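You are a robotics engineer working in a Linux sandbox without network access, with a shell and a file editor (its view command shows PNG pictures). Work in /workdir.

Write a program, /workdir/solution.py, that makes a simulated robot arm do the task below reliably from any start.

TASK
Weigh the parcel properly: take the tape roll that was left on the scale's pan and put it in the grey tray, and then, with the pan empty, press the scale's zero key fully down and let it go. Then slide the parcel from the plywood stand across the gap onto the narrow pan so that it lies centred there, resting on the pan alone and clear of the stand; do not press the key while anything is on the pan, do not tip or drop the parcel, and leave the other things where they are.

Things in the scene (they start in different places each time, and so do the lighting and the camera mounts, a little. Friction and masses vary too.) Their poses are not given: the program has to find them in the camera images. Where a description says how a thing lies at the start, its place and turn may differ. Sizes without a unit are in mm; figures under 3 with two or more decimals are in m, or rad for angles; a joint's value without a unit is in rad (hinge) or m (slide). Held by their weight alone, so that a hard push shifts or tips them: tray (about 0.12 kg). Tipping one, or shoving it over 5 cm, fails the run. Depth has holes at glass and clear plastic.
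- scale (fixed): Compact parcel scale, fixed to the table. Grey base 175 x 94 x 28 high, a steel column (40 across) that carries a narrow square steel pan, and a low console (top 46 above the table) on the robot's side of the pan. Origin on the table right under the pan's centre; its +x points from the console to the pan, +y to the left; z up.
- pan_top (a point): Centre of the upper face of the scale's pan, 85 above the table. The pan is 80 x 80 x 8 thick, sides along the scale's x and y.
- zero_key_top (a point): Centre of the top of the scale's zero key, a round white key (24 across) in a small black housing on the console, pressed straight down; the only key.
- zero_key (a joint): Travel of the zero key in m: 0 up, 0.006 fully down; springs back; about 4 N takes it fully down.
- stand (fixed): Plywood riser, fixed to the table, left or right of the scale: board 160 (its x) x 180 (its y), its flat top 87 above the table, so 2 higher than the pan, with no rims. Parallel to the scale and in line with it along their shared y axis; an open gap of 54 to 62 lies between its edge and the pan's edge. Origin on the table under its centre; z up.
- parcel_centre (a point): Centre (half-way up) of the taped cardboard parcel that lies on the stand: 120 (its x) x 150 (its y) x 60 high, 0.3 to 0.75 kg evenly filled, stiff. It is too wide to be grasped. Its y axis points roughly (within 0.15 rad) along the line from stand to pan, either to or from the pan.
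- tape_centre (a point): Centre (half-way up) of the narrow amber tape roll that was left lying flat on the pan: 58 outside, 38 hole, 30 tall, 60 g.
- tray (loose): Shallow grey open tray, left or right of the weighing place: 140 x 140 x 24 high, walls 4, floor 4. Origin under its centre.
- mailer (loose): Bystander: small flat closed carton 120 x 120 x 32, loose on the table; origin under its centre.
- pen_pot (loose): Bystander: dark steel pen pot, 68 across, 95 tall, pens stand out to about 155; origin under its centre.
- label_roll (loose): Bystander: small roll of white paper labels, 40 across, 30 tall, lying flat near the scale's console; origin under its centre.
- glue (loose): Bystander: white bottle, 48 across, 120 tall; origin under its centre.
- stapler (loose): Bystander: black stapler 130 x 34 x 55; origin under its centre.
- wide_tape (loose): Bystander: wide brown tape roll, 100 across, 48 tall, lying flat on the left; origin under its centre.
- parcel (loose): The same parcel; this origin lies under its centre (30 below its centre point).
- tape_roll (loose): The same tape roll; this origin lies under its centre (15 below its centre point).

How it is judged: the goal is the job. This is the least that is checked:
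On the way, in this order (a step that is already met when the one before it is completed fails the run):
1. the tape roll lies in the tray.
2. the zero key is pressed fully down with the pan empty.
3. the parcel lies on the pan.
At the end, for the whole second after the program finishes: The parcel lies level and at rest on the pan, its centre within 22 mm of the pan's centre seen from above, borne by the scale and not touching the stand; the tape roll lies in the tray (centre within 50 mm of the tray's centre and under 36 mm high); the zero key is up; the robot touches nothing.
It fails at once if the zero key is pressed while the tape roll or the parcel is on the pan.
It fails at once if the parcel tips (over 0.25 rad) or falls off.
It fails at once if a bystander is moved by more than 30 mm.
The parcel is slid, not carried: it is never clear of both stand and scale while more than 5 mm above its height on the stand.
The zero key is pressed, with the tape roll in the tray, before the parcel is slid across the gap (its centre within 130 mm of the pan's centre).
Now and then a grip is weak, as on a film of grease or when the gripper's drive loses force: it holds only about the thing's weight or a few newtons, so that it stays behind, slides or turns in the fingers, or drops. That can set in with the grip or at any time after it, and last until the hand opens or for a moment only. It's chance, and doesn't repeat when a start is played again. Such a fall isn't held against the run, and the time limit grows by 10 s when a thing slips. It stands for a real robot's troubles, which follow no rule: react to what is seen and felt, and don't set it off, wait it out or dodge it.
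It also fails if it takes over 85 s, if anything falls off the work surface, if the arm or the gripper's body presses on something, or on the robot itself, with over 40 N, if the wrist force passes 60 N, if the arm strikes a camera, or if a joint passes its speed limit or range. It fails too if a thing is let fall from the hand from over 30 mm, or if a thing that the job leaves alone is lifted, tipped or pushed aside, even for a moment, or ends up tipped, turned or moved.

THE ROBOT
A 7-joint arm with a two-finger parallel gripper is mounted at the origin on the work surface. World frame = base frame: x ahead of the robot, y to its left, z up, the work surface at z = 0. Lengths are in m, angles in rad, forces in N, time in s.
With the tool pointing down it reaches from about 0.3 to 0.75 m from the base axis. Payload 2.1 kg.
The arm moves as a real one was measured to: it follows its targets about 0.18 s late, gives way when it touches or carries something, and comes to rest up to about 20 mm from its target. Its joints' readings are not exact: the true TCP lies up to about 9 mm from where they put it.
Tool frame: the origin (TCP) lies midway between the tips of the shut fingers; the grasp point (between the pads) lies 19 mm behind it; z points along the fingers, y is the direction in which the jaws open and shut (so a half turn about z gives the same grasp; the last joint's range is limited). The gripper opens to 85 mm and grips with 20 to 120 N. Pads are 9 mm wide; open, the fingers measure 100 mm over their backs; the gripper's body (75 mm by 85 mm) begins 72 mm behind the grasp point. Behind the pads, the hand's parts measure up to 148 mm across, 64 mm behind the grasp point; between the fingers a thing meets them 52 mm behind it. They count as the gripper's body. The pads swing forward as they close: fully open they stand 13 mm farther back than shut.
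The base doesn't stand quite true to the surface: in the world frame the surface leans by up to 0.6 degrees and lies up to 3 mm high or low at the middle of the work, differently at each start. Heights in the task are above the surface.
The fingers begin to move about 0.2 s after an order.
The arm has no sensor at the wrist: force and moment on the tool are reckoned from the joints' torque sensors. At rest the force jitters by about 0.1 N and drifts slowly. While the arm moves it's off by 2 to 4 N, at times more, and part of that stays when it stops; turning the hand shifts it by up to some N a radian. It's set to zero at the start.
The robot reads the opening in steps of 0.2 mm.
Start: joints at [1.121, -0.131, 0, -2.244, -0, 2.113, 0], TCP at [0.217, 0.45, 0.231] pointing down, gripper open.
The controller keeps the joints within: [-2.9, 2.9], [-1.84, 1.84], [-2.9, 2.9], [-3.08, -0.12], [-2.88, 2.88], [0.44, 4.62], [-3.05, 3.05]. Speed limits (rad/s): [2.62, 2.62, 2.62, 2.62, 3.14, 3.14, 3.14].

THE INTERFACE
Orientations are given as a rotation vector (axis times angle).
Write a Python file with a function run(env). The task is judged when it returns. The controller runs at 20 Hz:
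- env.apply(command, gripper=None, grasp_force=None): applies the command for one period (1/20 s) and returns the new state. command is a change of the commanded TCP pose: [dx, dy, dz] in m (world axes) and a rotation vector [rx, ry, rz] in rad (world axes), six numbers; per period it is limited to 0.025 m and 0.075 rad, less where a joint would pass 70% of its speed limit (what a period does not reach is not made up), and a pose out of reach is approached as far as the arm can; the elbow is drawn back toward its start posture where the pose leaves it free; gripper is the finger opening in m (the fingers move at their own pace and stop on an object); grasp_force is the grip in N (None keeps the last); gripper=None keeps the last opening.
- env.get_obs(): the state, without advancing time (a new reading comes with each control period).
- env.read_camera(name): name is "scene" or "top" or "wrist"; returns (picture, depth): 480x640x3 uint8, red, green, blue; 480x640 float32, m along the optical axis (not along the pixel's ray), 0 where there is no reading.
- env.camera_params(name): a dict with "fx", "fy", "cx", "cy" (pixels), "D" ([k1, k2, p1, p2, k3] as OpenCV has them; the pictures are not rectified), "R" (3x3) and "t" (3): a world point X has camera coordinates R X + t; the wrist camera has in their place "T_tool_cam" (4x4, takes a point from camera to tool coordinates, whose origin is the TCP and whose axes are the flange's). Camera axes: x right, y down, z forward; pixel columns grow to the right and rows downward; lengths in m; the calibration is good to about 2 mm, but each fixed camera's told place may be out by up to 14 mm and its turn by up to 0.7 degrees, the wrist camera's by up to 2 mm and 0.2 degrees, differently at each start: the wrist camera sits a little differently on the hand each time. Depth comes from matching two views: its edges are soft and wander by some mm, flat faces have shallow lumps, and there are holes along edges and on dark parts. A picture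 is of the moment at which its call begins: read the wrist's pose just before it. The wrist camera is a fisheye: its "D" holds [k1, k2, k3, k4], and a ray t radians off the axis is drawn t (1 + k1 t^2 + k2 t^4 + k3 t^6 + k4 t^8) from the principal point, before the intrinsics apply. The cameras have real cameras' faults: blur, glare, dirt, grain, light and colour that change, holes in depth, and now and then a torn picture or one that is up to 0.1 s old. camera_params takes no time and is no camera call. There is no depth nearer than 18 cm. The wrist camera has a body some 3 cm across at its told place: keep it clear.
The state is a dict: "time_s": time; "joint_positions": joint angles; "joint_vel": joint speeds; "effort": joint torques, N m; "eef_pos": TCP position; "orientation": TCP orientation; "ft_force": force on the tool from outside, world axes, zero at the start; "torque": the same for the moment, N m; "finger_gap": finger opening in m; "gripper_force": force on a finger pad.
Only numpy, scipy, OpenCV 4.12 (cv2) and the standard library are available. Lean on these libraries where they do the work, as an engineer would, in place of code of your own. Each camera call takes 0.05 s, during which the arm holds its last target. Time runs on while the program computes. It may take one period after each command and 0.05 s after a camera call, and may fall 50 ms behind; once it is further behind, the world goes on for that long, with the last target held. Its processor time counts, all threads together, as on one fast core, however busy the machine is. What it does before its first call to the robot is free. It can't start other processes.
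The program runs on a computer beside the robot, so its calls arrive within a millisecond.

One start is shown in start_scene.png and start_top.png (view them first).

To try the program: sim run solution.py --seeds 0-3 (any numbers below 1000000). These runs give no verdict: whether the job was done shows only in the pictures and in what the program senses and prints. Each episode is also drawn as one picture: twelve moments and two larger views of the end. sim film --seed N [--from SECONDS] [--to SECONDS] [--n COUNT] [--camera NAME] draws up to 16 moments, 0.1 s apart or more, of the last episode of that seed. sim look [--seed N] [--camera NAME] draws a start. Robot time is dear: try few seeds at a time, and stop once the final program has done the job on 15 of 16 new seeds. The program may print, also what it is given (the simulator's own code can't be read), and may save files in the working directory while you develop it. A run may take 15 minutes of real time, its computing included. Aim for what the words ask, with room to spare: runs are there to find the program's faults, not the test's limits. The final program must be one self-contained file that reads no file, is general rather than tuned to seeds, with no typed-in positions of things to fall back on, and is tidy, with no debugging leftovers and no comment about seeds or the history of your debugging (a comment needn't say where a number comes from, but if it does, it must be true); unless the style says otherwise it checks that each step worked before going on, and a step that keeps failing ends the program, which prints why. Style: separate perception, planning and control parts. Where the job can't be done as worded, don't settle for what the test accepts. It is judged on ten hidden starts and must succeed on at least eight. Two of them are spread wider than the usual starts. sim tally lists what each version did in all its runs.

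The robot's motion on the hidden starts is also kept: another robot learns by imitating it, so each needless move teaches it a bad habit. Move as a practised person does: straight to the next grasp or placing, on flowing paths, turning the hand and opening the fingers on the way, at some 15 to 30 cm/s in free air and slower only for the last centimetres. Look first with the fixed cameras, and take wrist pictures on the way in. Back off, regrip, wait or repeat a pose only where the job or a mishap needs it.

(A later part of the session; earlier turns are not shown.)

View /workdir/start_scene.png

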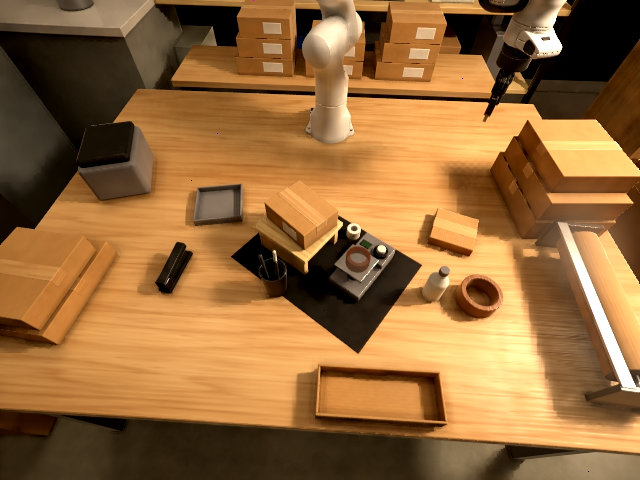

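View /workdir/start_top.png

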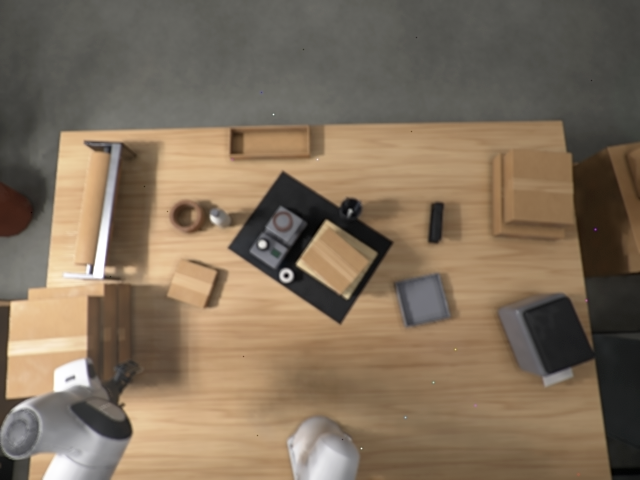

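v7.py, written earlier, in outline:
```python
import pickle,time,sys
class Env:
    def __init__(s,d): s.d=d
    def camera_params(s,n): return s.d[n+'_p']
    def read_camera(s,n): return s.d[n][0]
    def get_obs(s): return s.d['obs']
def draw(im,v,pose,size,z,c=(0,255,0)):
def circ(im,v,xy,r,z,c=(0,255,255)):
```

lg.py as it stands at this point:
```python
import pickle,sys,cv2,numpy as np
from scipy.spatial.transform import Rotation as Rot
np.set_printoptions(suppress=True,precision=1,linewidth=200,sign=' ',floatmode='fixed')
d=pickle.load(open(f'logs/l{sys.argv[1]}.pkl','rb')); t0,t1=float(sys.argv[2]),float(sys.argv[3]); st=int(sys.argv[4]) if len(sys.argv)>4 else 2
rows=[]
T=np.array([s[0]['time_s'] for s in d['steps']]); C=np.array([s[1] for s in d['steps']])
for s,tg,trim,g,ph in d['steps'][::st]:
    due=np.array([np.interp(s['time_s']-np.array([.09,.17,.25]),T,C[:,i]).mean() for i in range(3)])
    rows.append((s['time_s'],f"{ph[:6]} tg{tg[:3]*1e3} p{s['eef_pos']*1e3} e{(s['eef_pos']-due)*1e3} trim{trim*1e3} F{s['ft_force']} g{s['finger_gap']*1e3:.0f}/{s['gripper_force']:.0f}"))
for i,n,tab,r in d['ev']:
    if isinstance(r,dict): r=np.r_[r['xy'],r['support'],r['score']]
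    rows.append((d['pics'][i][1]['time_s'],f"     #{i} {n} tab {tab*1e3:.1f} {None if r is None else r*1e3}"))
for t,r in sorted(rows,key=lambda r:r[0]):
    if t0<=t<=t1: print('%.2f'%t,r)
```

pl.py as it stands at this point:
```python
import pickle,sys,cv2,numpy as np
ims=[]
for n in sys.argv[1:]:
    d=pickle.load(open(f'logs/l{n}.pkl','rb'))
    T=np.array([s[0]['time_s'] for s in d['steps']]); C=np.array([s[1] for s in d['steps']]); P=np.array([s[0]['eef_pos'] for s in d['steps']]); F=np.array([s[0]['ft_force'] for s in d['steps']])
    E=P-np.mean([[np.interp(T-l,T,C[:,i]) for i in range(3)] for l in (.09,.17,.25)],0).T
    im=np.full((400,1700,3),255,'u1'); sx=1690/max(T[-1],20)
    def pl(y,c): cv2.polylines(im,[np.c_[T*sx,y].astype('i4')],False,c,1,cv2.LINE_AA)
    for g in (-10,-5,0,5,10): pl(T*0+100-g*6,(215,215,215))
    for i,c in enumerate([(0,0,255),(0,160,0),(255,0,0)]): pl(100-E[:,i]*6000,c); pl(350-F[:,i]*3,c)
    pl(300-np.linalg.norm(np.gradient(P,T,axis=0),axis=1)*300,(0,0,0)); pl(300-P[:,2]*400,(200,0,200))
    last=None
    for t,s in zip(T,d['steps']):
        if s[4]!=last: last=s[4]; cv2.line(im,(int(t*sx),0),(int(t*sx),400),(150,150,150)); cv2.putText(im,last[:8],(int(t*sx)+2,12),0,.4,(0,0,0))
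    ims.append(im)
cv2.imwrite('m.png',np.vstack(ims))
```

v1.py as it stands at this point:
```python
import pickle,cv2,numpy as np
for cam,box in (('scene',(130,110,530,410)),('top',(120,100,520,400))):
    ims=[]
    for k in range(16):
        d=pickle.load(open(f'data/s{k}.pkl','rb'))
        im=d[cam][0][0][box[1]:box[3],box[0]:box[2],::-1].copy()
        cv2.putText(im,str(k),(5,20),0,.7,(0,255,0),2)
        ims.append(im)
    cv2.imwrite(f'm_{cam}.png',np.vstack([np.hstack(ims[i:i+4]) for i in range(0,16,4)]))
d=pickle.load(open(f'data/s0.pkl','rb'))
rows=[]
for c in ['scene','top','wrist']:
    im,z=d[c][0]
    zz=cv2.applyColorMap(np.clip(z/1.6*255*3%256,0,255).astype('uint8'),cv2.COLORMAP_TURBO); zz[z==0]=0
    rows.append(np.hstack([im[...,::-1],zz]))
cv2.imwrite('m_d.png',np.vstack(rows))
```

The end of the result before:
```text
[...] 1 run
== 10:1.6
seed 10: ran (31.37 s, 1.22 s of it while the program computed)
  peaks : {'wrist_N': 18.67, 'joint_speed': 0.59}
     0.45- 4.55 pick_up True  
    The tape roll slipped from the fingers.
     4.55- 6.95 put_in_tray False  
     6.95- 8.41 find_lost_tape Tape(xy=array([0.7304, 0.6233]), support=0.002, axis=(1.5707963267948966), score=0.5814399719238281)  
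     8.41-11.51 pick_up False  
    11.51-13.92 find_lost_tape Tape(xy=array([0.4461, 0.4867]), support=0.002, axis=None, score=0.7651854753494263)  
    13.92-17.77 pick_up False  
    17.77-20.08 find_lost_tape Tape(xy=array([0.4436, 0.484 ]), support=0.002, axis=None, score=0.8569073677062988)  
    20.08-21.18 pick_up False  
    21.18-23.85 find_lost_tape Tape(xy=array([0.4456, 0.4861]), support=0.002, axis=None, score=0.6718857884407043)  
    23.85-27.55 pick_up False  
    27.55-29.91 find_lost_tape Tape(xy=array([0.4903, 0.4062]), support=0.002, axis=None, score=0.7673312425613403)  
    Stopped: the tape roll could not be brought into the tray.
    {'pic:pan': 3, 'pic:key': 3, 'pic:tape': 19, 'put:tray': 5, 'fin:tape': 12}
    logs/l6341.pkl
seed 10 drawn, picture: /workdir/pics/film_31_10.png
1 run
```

```bash
cd /workdir; cat > wp.py <<'E'
import sys
from v7 import *
def load(n):
    d=pickle.load(open(f'logs/l{n}.pkl','rb')); return d
def view(d,i):
    n,o,(a,b),ph=d['pics'][i]; C.params=d['params']
    e.d={'obs':o,n:[(cv2.imdecode(a,1),cv2.imdecode(b,-1).astype('f4')/4000)]}
    return C.wrist() if n=='wrist' else C.fixed(n)
if __name__=='__main__':
    d=load(sys.argv[1]); idx=[i for i,p in enumerate(d['pics']) if p[3].startswith(sys.argv[2])] if len(sys.argv)==3 and not sys.argv[2].isdigit() else list(map(int,sys.argv[2:]))
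    ims=[]
    for i in idx[:9]:
        v=view(d,i); im=v.picture[...,::-1].copy(); cv2.putText(im,'#%d %.1f'%(i,d['pics'][i][1]['time_s']),(5,20),0,.7,(0,255,0),2)
        for j,n,tab,r in d['ev']:
            if j==i and isinstance(r,dict): circ(im,v,r['xy'],.029,r['support']+tab+.03)
        ims.append(im)
    ims+=[ims[0]*0]*(-len(ims)%3)
    cv2.imwrite('m.png',np.vstack([np.hstack(ims[i:i+3]) for i in range(0,len(ims),3)]))
E
python3 wp.py 6341 find_lost; python3 lg.py 6690 4.4 5.6 1 | cut -c1-50,110-
```

View /workdir/m.png

View /workdir/pics/film_30_8.png

```text
4.42 put_in tg[558.4 -18.8 155.9] p[566.4 -37.3 117] g56/44
4.47 put_in tg[552.9  -9.2 164.5] p[565.0 -33.3 122] g56/44
4.53 put_in tg[ 547.4    0.6  172.7] p[563.2 -27.4-1.6] g56/44
4.58 put_in tg[ 541.7   10.7  180.6] p[560.5 -20.0 0.0] g56/44
4.62 put_in tg[ 535.8   21.2  187.8] p[557.1 -11.7-0.6] g56/44
4.67 put_in tg[ 529.5   32.3  193.4] p[553.0  -2.9 0.2] g56/44
4.72 put_in tg[ 522.9   44.1  197.0] p[ 548.2    6.4 -0.9] g56/44
4.78 put_in tg[ 516.0   56.2  198.8] p[ 542.7   16.5 -0.4] g56/44
4.83 put_in tg[ 509.2   68.3  199.4] p[ 536.6   27.1 -1.2] g56/44
4.88 put_in tg[ 502.3   80.5  199.6] p[ 530.3   38.0 -0.3] g56/44
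4.92 put_in tg[ 495.4   92.7  199.5] p[ 523.1   51.6  0.8] g56/44
4.97 put_in tg[ 488.5  104.9  199.0] p[ 515.2   63.5  0.4] g62/0
5.03 put_in tg[ 481.7  117.0  197.3] p[ 507.0   76.1  0.5] g64/0
5.08 put_in tg[ 475.1  128.7  193.5] p[ 499.1   88.4  0.4] g64/0
5.12 put_in tg[ 468.9  139.7  187.4] p[ 491.6  100.7  0.4] g58/0
5.12      #8 find_tray tab 4.4 None
5.22 put_in tg[ 457.5  159.8  171.0] p[ 478.3  123.8  1.3] g43/0
5.28 put_in tg[ 452.0  169.6  162.4] p[ 472.6  133.5  0.6] g36/0
5.33 put_in tg[ 446.5  179.3  153.9] p[ 467.8  141.0 -0.0] g28/0
5.33      #9 find_tray tab 5.2 None
5.42 put_in tg[ 435.6  198.8  136.7] p[ 457.3  160.1  1.7] g13/0
5.47 find_l tg[ 435.6  198.7  138.0] p[ 451.5  169.4  0.6] g6/0
5.53 find_l tg[ 435.7  198.7  140.2] p[ 446.0  178.9 -1.4] g0/0
5.58 find_l tg[ 435.9  198.5  144.6] p[ 439.6  186.4 -3.3] g0/0
```

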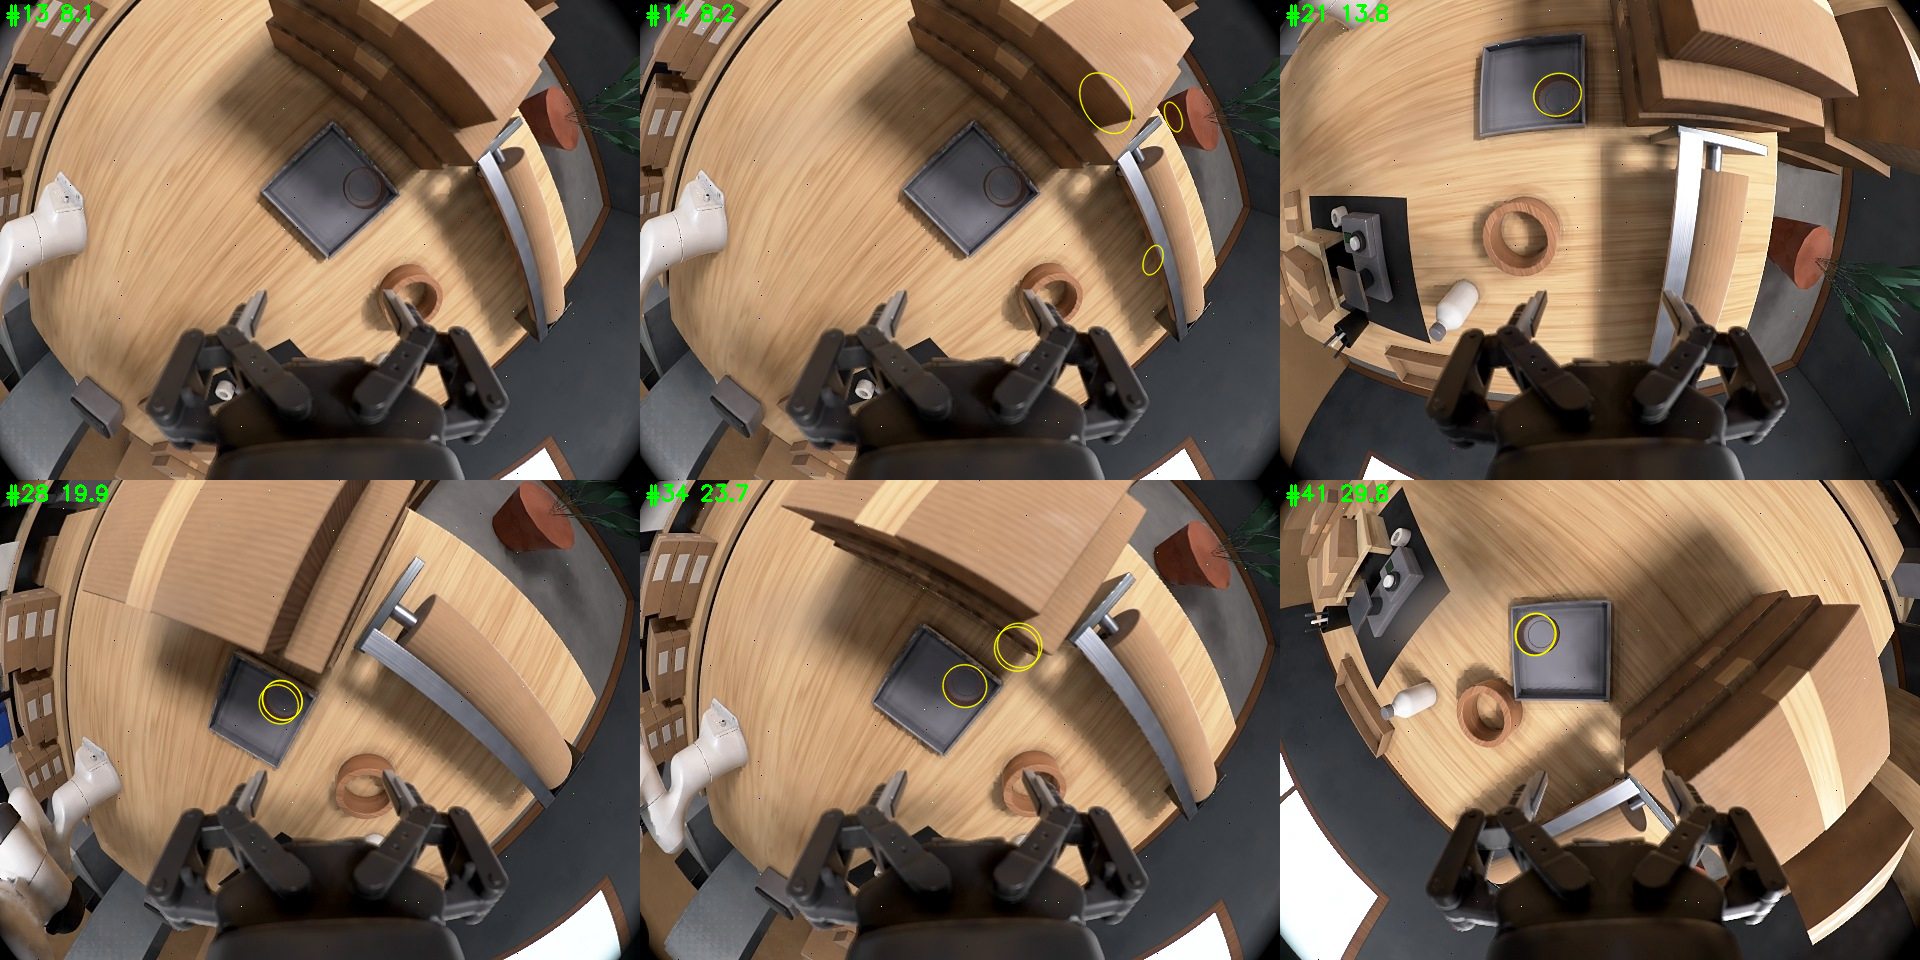

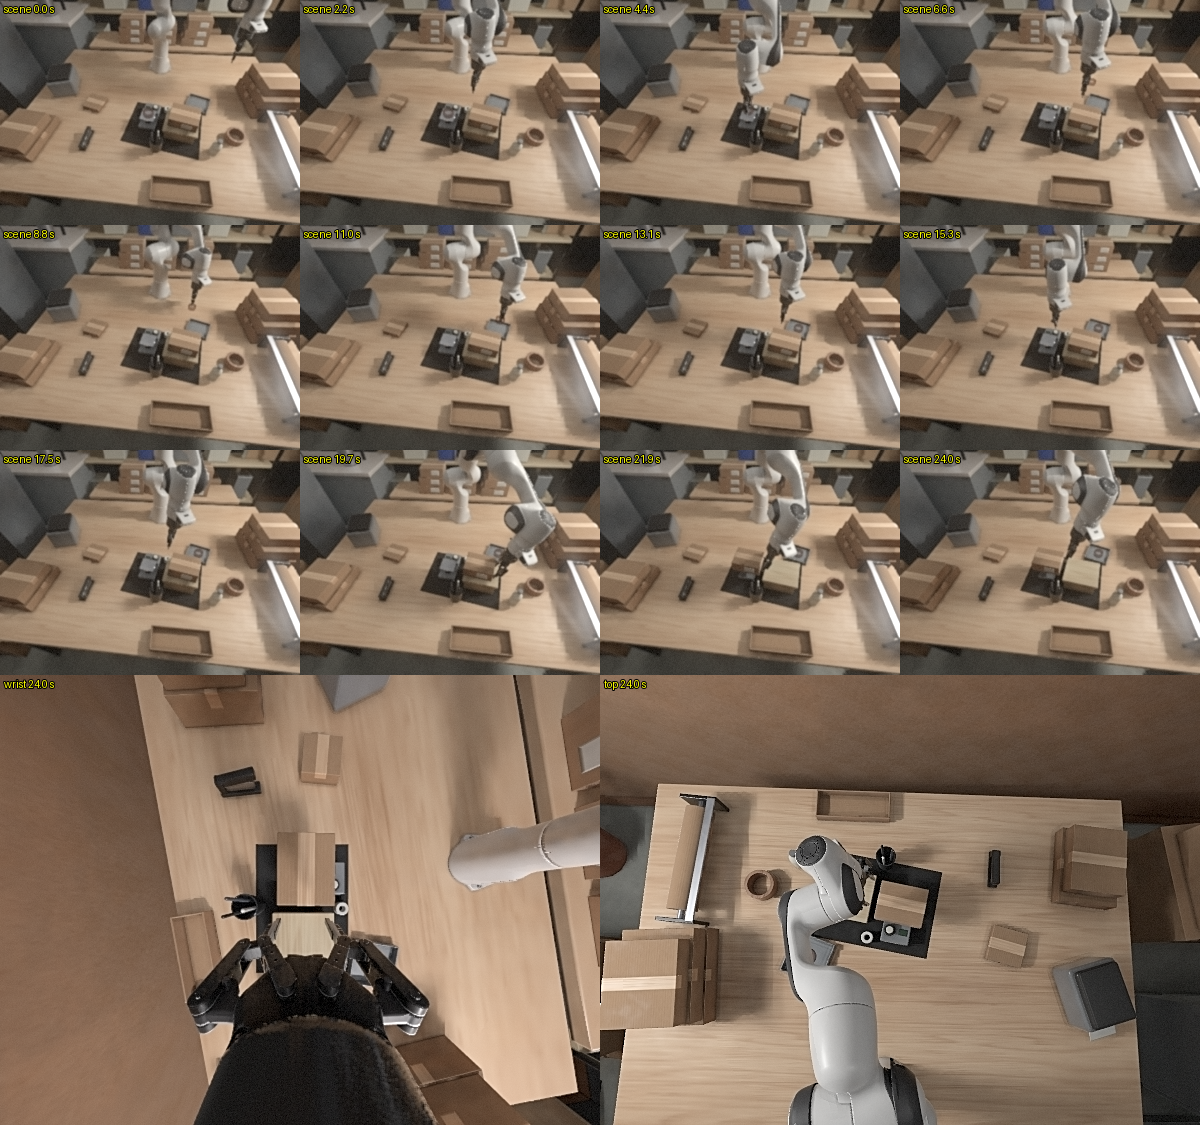

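```bash
cd /workdir; cat > v8.py <<'E'
from wp import *
rows=[]
for n,ii in ((6341,(13,14)),(6690,None),(2813,None)):
    d=load(n); ii=ii or [i for i,p in enumerate(d['pics']) if p[3].startswith('find')][:1]
    for i in ii:
        v=view(d,i); red=tint(cv2.GaussianBlur(v.picture,(0,0),1.2).astype('f4'),1)
        g=lambda a:cv2.cvtColor(np.clip(a,0,255).astype('u1'),cv2.COLOR_GRAY2BGR)
        rows.append(np.hstack([v.picture[...,::-1],g(v.holes()[0]*255),g(red*800+60)])[:380])
cv2.imwrite('m.png',np.vstack(rows))
E
python3 v8.py; python3 lg.py 7203 12.5 14.5 100
```

View /workdir/m.png

```text
12.93      #21 find_pan tab 14.7 None
13.12      #22 find_pan tab 10.0 None
13.32      #23 find_pan tab 9.6 None
13.53      #24 find_pan tab 8.7 None
13.72      #25 find_pan tab 8.2 [539.9  52.2 -30.0]
13.72      #25 find_key tab 8.2 [ 456.6   76.7]
```

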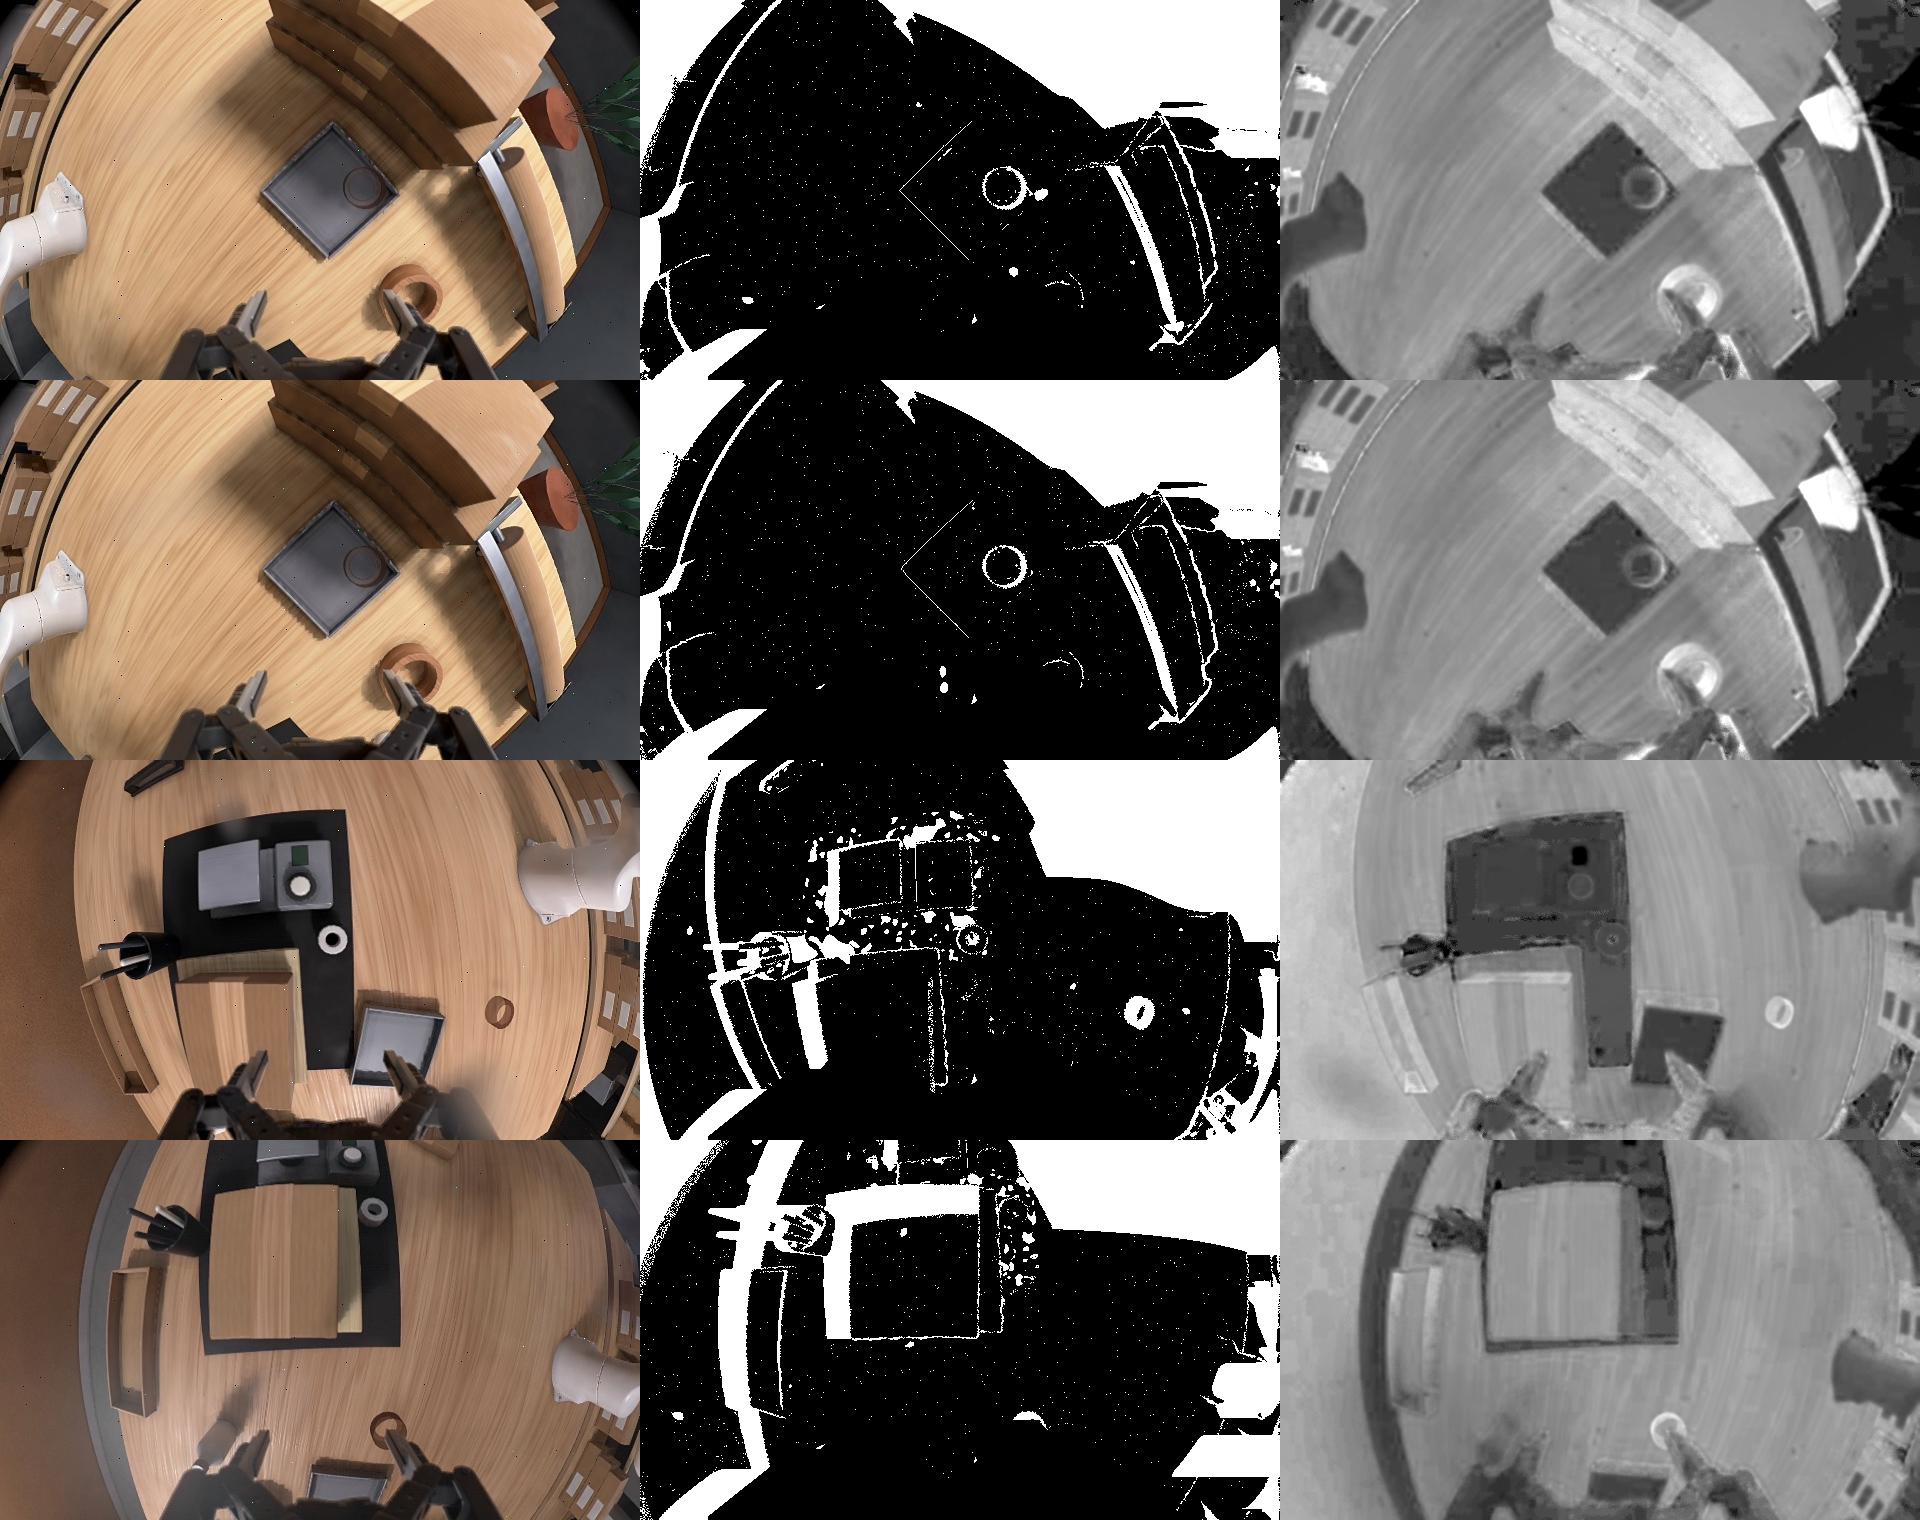

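```bash
cd /workdir; cat > v9.py <<'E'
from v7 import *
import glob
exec(open('p_plan.py').read())
ims=[]
for k in range(len(glob.glob('data/*.pkl'))):
    e.d=pickle.load(open(f'data/s{k}.pkl','rb')); C.params={n:e.camera_params(n) for n in C.params}
    top=C.fixed('top'); l=survey(top,C.fixed('scene'))
    if l is None: print(k,'NONE'); continue
    side=np.sign(to_local(l.scale,l.parcel[:2])[1]); p=push_pose(l.parcel,side,0,.016,.018)
    w=p[:2]+rot2(p[3])@(.298*np.sin(.3),0); mid=(l.scale+l.parcel)[:2]/2
    print(k,'mid r %.3f az %.2f yaw %.2f rel %.2f side %d  panr %.3f parcelr %.3f tcp r %.3f wrist r %.3f'%(np.hypot(*mid),np.arctan2(mid[1],mid[0]),l.scale[2],l.scale[2]-np.arctan2(mid[1],mid[0]),side,np.hypot(*l.scale[:2]),np.hypot(*l.parcel[:2]),np.hypot(*p[:2]),np.hypot(*w)),l.tray)
    if k in(7,10,11,5):
        g=Grid((.45,0.1,0),.75,.004); H=g.heights(top.cloud()); c=cv2.applyColorMap(np.clip(np.nan_to_num(H)/.4*255,0,255).astype('u1'),cv2.COLORMAP_TURBO); c[np.isnan(H)]=0; ims.append(cv2.resize(c[::-1],None,fx=1.2,fy=1.2))
cv2.imwrite('m.png',np.hstack(ims))
E
python3 v9.py
```

View /workdir/m.png

```text
0 mid r 0.556 az -0.18 yaw -0.42 rel -0.24 side -1  panr 0.594 parcelr 0.531 tcp r 0.543 wrist r 0.569 [ 0.537  0.308 -0.6  ]
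1 mid r 0.667 az 0.24 yaw 0.38 rel 0.14 side -1  panr 0.667 parcelr 0.681 tcp r 0.706 wrist r 0.739 [ 0.512 -0.276  0.   ]
2 mid r 0.595 az 0.24 yaw 0.06 rel -0.18 side 1  panr 0.585 parcelr 0.622 tcp r 0.657 wrist r 0.699 [ 0.379 -0.326  0.15 ]
3 mid r 0.591 az -0.18 yaw -0.28 rel -0.10 side -1  panr 0.611 parcelr 0.585 tcp r 0.587 wrist r 0.602 [ 0.375 -0.461 -0.3  ]
4 mid r 0.678 az -0.06 yaw -0.30 rel -0.24 side -1  panr 0.713 parcelr 0.654 tcp r 0.651 wrist r 0.660 [0.403 0.332 0.45 ]
5 mid r 0.565 az -0.15 yaw -0.58 rel -0.43 side -1  panr 0.610 parcelr 0.534 tcp r 0.525 wrist r 0.532 [ 0.359  0.396 -0.15 ]
6 mid r 0.533 az -0.07 yaw 0.02 rel 0.09 side -1  panr 0.535 parcelr 0.548 tcp r 0.586 wrist r 0.633 [0.476 0.402 0.   ]
7 mid r 0.503 az -0.16 yaw 0.08 rel 0.24 side 1  panr 0.531 parcelr 0.494 tcp r 0.507 wrist r 0.533 [0.344 0.318 0.   ]
8 mid r 0.582 az 0.09 yaw -0.12 rel -0.21 side 1  panr 0.570 parcelr 0.608 tcp r 0.655 wrist r 0.706 [ 0.391  0.263 -0.3  ]
9 mid r 0.691 az -0.12 yaw 0.20 rel 0.32 side 1  panr 0.726 parcelr 0.668 tcp r 0.658 wrist r 0.661 [0.512 0.39  0.   ]
10 mid r 0.544 az -0.08 yaw -0.48 rel -0.40 side 1  panr 0.521 parcelr 0.580 tcp r 0.628 wrist r 0.682 [ 0.311  0.292 -0.45 ]
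11 mid r 0.656 az -0.02 yaw -0.18 rel -0.16 side -1  panr 0.675 parcelr 0.651 tcp r 0.644 wrist r 0.651 [0.404 0.462 0.   ]
12 mid r 0.558 az 0.22 yaw 0.20 rel -0.02 side -1  panr 0.577 parcelr 0.556 tcp r 0.579 wrist r 0.612 [0.432 0.378 0.3  ]
13 mid r 0.624 az 0.16 yaw -0.30 rel -0.46 side -1  panr 0.673 parcelr 0.585 tcp r 0.562 wrist r 0.554 [ 0.445  0.361 -0.45 ]
14 mid r 0.549 az -0.03 yaw 0.20 rel 0.23 side 1  panr 0.577 parcelr 0.538 tcp r 0.542 wrist r 0.559 [ 0.581 -0.259  0.15 ]
15 mid r 0.602 az 0.26 yaw -0.10 rel -0.36 side 1  panr 0.570 parcelr 0.646 tcp r 0.696 wrist r 0.750 [ 0.389  0.358 -0.3  ]
```

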